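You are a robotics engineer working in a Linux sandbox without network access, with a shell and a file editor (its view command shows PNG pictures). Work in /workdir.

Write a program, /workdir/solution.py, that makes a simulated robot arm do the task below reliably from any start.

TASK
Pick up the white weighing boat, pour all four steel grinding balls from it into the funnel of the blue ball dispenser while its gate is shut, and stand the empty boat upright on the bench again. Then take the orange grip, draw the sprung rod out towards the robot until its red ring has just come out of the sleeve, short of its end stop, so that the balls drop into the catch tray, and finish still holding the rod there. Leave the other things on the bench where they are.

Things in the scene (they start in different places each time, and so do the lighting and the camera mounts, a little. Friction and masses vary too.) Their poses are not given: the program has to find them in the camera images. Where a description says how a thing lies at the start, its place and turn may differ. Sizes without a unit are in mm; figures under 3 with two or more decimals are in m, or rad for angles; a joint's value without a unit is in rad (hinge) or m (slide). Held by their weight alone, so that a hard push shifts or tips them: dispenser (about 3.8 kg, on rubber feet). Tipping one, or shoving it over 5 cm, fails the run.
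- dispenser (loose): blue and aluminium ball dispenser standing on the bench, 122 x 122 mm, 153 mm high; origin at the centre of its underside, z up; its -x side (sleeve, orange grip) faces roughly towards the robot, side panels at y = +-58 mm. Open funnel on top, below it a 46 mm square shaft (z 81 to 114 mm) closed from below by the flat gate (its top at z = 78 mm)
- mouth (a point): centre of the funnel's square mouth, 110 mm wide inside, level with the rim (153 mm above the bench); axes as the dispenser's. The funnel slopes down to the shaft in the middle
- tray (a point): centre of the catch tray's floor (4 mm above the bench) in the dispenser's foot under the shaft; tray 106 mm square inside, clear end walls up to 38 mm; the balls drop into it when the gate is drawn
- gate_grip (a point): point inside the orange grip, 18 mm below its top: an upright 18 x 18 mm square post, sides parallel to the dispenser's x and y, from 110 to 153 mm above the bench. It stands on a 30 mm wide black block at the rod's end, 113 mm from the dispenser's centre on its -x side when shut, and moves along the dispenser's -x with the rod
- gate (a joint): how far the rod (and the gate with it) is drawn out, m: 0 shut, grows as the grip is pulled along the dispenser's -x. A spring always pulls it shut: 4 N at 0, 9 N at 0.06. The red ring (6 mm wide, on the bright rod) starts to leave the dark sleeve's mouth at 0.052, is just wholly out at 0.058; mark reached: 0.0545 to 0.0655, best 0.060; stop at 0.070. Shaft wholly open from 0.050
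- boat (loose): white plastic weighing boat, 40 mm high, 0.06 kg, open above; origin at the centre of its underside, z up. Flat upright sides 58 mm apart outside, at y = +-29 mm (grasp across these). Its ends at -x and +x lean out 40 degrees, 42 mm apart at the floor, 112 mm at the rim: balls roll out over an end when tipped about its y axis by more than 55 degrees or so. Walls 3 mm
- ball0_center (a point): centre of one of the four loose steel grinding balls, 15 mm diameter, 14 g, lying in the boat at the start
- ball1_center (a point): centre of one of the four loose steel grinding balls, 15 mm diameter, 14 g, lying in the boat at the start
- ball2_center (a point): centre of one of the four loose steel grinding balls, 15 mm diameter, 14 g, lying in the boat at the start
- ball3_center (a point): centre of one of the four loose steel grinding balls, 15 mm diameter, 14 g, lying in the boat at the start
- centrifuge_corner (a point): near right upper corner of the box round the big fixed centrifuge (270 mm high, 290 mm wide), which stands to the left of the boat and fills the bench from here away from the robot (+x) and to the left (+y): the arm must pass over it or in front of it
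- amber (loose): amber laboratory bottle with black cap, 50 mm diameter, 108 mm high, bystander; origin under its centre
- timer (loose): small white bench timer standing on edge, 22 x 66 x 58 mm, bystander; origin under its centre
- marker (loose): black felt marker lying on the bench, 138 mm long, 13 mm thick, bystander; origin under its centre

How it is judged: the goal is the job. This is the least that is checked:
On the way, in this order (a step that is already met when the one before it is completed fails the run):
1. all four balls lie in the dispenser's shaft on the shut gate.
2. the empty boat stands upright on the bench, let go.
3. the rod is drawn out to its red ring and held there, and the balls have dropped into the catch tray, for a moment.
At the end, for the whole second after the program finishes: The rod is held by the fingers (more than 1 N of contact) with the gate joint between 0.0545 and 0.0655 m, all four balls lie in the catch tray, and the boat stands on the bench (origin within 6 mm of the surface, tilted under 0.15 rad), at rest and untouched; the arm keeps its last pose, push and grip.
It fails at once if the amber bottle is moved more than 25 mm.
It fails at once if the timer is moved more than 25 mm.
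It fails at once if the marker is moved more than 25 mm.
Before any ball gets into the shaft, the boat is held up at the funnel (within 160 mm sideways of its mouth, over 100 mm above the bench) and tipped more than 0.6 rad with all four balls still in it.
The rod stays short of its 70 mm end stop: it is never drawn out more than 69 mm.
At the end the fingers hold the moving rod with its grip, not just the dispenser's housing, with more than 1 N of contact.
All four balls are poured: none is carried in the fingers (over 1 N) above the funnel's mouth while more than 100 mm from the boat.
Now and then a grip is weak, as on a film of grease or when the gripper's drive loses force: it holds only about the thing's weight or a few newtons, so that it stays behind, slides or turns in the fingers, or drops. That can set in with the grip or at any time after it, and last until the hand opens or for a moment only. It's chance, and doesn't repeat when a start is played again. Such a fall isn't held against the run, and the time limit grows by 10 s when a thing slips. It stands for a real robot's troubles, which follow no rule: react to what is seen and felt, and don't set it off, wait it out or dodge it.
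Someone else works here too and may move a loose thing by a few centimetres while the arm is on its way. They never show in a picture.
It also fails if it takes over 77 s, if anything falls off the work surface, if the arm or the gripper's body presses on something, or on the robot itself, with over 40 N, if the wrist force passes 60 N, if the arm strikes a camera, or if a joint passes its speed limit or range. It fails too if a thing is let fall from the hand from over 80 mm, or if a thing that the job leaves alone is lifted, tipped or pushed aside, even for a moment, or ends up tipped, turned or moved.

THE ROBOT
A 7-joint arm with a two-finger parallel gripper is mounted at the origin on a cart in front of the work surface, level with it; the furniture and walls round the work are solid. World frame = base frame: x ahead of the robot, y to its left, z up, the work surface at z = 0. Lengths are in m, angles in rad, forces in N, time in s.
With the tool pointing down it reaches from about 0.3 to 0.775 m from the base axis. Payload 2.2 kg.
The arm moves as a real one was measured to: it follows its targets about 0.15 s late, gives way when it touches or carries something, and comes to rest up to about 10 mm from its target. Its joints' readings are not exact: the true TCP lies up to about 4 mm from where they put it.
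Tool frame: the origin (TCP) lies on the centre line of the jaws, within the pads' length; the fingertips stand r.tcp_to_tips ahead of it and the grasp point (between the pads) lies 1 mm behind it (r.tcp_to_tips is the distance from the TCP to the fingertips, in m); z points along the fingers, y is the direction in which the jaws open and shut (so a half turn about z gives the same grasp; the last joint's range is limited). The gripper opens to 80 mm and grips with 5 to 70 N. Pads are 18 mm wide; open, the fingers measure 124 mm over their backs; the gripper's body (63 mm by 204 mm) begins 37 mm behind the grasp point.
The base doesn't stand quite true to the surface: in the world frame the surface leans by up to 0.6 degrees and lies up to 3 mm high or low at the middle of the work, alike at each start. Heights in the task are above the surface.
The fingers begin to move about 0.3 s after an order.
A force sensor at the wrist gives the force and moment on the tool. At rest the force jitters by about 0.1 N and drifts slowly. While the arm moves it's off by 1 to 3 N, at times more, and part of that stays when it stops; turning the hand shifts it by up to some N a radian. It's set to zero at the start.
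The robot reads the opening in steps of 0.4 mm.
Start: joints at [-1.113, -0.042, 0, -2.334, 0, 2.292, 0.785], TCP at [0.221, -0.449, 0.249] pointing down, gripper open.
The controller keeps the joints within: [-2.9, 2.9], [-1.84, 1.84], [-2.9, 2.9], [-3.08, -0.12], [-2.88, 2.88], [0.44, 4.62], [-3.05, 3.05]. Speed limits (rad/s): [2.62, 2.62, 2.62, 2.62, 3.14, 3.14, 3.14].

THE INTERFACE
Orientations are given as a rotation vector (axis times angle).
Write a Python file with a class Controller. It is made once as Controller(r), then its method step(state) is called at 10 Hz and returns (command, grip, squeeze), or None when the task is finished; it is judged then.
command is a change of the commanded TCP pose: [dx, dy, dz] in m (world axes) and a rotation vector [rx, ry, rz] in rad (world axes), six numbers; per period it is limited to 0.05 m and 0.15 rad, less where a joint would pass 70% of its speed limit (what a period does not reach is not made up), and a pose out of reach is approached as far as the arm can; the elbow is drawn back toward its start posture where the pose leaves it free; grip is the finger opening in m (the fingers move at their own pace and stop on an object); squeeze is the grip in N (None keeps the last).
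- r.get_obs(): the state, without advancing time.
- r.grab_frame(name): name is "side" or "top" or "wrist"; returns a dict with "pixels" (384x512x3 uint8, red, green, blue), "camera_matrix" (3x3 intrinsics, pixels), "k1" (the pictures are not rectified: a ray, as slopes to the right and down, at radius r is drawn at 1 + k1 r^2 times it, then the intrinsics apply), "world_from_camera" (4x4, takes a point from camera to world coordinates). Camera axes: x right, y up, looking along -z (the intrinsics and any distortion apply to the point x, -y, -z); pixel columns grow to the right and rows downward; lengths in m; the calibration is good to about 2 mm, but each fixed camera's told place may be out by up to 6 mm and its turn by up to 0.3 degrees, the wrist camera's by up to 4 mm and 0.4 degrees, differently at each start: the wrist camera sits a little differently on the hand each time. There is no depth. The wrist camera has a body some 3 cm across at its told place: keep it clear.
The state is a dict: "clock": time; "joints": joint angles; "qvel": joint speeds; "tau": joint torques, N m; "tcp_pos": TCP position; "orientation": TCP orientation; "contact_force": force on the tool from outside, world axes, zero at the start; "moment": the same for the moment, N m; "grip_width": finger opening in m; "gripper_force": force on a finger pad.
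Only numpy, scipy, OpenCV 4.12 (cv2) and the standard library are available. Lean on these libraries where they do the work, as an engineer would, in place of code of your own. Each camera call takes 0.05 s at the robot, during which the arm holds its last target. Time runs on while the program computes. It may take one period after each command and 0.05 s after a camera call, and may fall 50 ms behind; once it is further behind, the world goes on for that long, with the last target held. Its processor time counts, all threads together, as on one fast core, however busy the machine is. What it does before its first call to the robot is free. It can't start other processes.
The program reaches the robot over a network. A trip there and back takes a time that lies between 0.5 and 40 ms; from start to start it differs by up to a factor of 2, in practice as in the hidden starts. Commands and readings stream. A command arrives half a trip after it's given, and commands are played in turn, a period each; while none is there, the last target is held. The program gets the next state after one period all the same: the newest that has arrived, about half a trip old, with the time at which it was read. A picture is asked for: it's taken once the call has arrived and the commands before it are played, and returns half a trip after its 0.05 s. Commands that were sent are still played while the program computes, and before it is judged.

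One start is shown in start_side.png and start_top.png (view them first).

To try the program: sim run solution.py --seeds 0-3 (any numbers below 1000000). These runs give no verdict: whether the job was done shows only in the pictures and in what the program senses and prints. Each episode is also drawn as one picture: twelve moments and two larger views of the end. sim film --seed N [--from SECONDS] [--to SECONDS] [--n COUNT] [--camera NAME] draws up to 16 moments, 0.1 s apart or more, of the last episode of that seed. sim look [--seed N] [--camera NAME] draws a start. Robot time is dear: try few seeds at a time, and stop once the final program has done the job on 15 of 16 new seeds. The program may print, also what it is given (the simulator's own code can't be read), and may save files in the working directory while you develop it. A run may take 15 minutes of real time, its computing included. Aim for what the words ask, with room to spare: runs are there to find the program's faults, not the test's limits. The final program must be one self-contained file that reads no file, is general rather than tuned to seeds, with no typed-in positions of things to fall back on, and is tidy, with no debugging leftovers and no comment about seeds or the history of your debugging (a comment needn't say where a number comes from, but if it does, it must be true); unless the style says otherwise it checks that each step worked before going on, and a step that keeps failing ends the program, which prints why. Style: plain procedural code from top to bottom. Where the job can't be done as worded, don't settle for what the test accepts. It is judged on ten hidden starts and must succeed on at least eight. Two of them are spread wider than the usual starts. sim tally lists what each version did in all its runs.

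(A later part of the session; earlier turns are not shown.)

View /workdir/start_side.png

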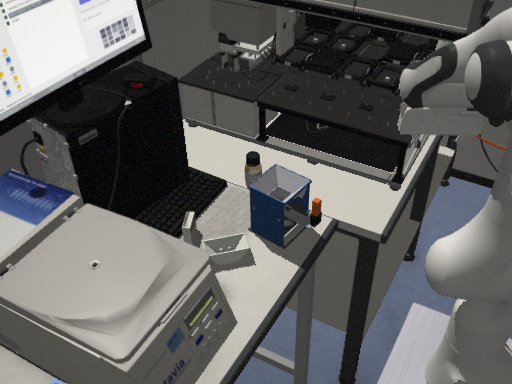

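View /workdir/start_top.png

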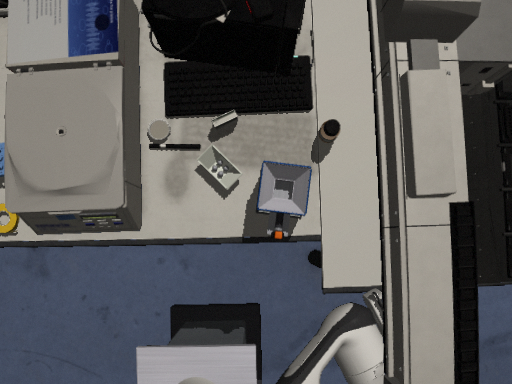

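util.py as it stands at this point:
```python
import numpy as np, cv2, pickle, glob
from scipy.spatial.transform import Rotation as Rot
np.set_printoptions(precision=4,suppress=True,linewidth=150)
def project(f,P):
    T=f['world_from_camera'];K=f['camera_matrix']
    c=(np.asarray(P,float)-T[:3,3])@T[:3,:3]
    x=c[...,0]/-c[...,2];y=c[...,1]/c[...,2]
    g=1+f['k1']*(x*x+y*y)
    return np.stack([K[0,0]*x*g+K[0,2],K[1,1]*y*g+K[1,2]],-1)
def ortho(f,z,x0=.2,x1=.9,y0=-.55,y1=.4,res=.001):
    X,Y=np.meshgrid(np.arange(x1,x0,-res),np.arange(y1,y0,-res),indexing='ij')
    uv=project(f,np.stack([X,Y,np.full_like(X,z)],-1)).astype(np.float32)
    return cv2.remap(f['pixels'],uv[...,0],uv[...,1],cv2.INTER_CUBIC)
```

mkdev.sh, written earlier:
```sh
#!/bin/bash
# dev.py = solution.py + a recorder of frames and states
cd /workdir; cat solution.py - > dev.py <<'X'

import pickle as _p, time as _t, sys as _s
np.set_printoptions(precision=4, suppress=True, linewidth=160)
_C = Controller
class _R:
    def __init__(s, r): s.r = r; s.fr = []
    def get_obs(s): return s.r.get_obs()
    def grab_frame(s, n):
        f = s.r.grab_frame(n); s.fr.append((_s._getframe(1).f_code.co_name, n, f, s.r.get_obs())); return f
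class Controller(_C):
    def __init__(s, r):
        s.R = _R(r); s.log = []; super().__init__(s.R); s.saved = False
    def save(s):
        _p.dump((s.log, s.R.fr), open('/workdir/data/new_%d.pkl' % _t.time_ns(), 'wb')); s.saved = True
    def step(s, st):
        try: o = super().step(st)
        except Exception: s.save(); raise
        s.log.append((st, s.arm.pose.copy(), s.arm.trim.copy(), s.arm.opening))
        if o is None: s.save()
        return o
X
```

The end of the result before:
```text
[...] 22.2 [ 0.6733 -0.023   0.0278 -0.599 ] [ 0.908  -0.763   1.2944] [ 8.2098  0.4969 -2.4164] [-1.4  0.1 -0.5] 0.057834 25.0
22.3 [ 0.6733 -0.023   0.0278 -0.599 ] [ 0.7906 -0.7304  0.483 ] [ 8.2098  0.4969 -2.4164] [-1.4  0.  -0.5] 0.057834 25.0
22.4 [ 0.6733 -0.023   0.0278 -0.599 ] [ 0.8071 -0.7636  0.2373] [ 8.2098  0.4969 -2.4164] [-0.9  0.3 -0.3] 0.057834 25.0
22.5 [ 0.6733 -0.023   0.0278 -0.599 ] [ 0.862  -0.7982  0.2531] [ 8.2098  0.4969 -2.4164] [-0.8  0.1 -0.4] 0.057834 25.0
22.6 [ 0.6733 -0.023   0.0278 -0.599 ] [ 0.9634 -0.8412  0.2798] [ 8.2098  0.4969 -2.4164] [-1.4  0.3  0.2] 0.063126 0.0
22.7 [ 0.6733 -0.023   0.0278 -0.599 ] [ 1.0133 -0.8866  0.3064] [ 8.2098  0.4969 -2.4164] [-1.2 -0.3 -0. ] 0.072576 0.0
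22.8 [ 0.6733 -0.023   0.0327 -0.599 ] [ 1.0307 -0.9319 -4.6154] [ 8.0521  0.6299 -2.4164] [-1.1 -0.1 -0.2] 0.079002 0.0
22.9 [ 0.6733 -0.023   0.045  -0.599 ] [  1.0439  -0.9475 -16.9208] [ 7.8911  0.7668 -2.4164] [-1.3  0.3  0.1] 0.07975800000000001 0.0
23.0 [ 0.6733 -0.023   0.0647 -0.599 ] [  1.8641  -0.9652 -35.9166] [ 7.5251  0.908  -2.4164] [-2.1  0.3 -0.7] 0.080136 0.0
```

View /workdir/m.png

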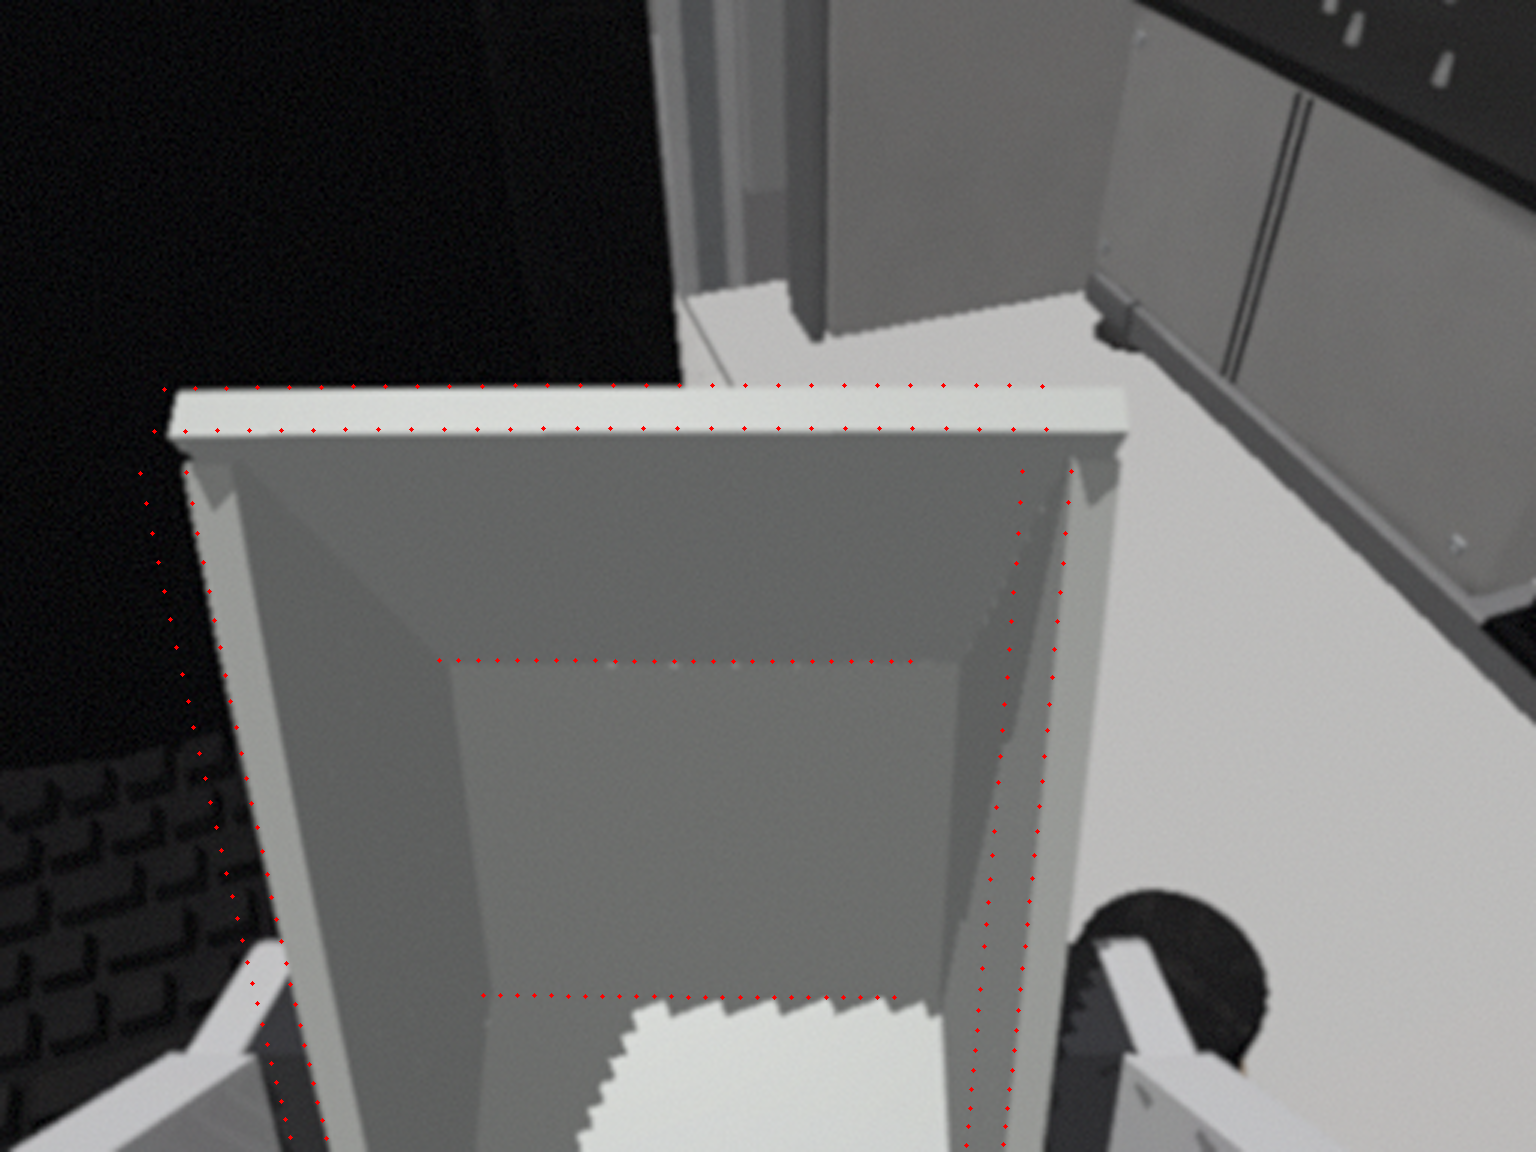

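```bash
cd /workdir; python - <<'E'
from util import *
d=pickle.load(open(sorted(glob.glob('data/start*'))[0],'rb'))
def ray(f,uv):
    n=cv2.undistortPoints(np.array([[uv]],float),f['camera_matrix'],np.array([f['k1'],0,0,0]))[0,0];T=f['world_from_camera'];return T[:3,3],T[:3,:3]@[n[0],-n[1],-1]
# the two pixels of the hood's lower edge lie on a line along x
for a,b in(((900,30),(1380,118)),((765,320),(1215,437))):
  o,r1=ray(d['side'],np.array(a)/3);_,r2=ray(d['side'],np.array(b)/3)
  for y in(-.3,-.4,-.45,-.5,-.55,-.6,-.7): print(y,o+r1*(y-o[1])/r1[1],o+r2*(y-o[1])/r2[1],'top-plane z',1.484*(1-(y+.138)/(-.512+.138)))
im=cv2.resize(d['top']['pixels'][...,::-1],None,fx=2,fy=2);cv2.imwrite('m.png',np.hstack([im,cv2.resize(d['side']['pixels'][...,::-1],None,fx=2,fy=2)]))
E
```

View /workdir/m.png

```text
-0.3 [ 0.5269 -0.3     0.5792] [ 0.1889 -0.3     0.5826] top-plane z 0.8411978609625669
-0.4 [ 0.5745 -0.4     0.5392] [ 0.2039 -0.4     0.5429] top-plane z 0.44440641711229945
-0.45 [ 0.5983 -0.45    0.5192] [ 0.2114 -0.45    0.523 ] top-plane z 0.24601069518716576
-0.5 [ 0.6221 -0.5     0.4991] [ 0.219  -0.5     0.5032] top-plane z 0.04761497326203211
-0.55 [ 0.6459 -0.55    0.4791] [ 0.2265 -0.55    0.4833] top-plane z -0.15078074866310187
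-0.6 [ 0.6696 -0.6     0.4591] [ 0.234  -0.6     0.4634] top-plane z -0.34917647058823503
-0.7 [ 0.7172 -0.7     0.4191] [ 0.249  -0.7     0.4237] top-plane z -0.7459679144385023
-0.3 [ 0.6431 -0.3     0.3136] [ 0.259  -0.3     0.3183] top-plane z 0.8411978609625669
-0.4 [ 0.7018 -0.4     0.248 ] [ 0.2808 -0.4     0.2531] top-plane z 0.44440641711229945
-0.45 [ 0.7312 -0.45    0.2152] [ 0.2917 -0.45    0.2205] top-plane z 0.24601069518716576
-0.5 [ 0.7606 -0.5     0.1824] [ 0.3026 -0.5     0.188 ] top-plane z 0.04761497326203211
-0.55 [ 0.7899 -0.55    0.1496] [ 0.3135 -0.55    0.1554] top-plane z -0.15078074866310187
-0.6 [ 0.8193 -0.6     0.1168] [ 0.3244 -0.6     0.1228] top-plane z -0.34917647058823503
-0.7 [ 0.8781 -0.7     0.0512] [ 0.3462 -0.7     0.0577] top-plane z -0.7459679144385023
```

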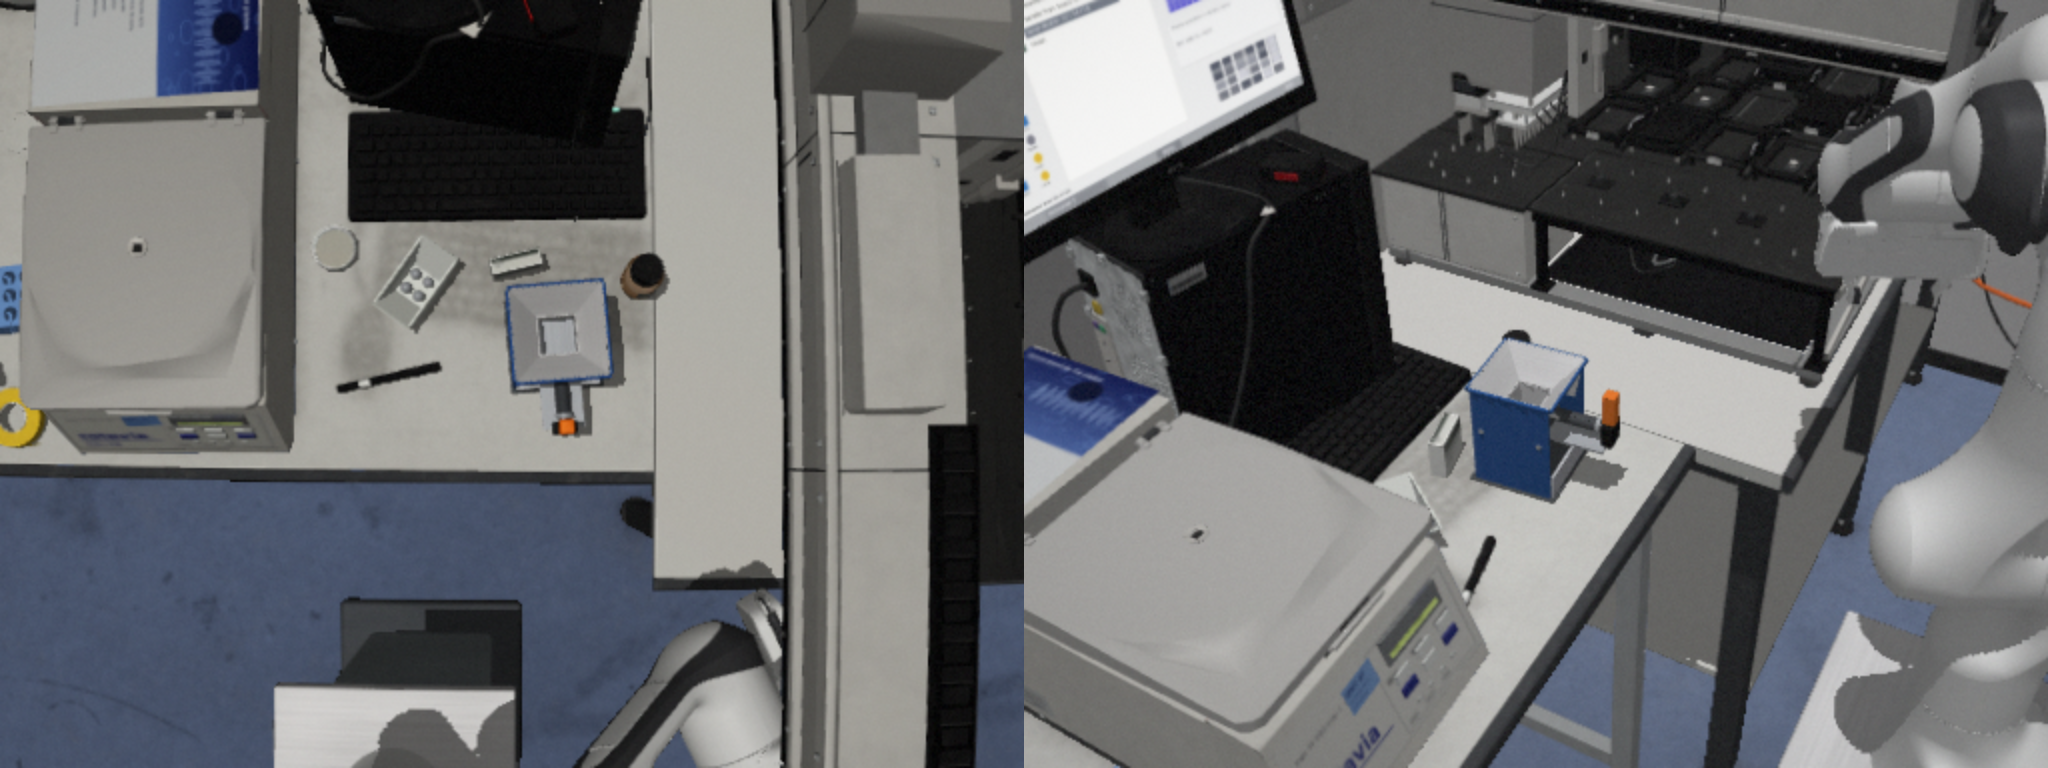

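```bash
cd /workdir; ./mkdev.sh; cp dev.py probe2.py; cat >> probe2.py <<'E'
def job(arm):
    yield from follow(arm, [np.array([0.33, -0.25, 0.27, -0.65, 0, 0]), np.array([0.5, -0.08, 0.38, -1.4, 0.3, 0]), np.array([0.5, -0.15, 0.40, -1.5, 1.6, 0])], 0.3, 0.9)
    yield from wait(arm, .4); arm.robot.grab_frame('wrist')
    yield from follow(arm, [np.array([0.5, -0.15, 0.50, -1.5, 1.6, 0])], 0.3)
    yield from wait(arm, .4); arm.robot.grab_frame('wrist')
E
sim run probe2.py --seeds 0; mv data/new_* data/run_hood.pkl; python - <<'E'
from util import *
log,fr=pickle.load(open('data/run_hood.pkl','rb'));a,b=fr[-2][2],fr[-1][2]
cv2.imwrite('m.png',np.hstack([cv2.resize(f['pixels'][...,::-1],None,fx=2,fy=2) for f in(a,b)]))
E
```

View /workdir/m.png

```text
seed 0: ran (6.67 s)
  peaks (forces smoothed over 0.04 s; joint_speed as a share of its limit): {'wrist_N': 1.43, 'joint_speed': 0.63}
seed 0 drawn, picture: /workdir/pics/film_7_0.png
1 run
```

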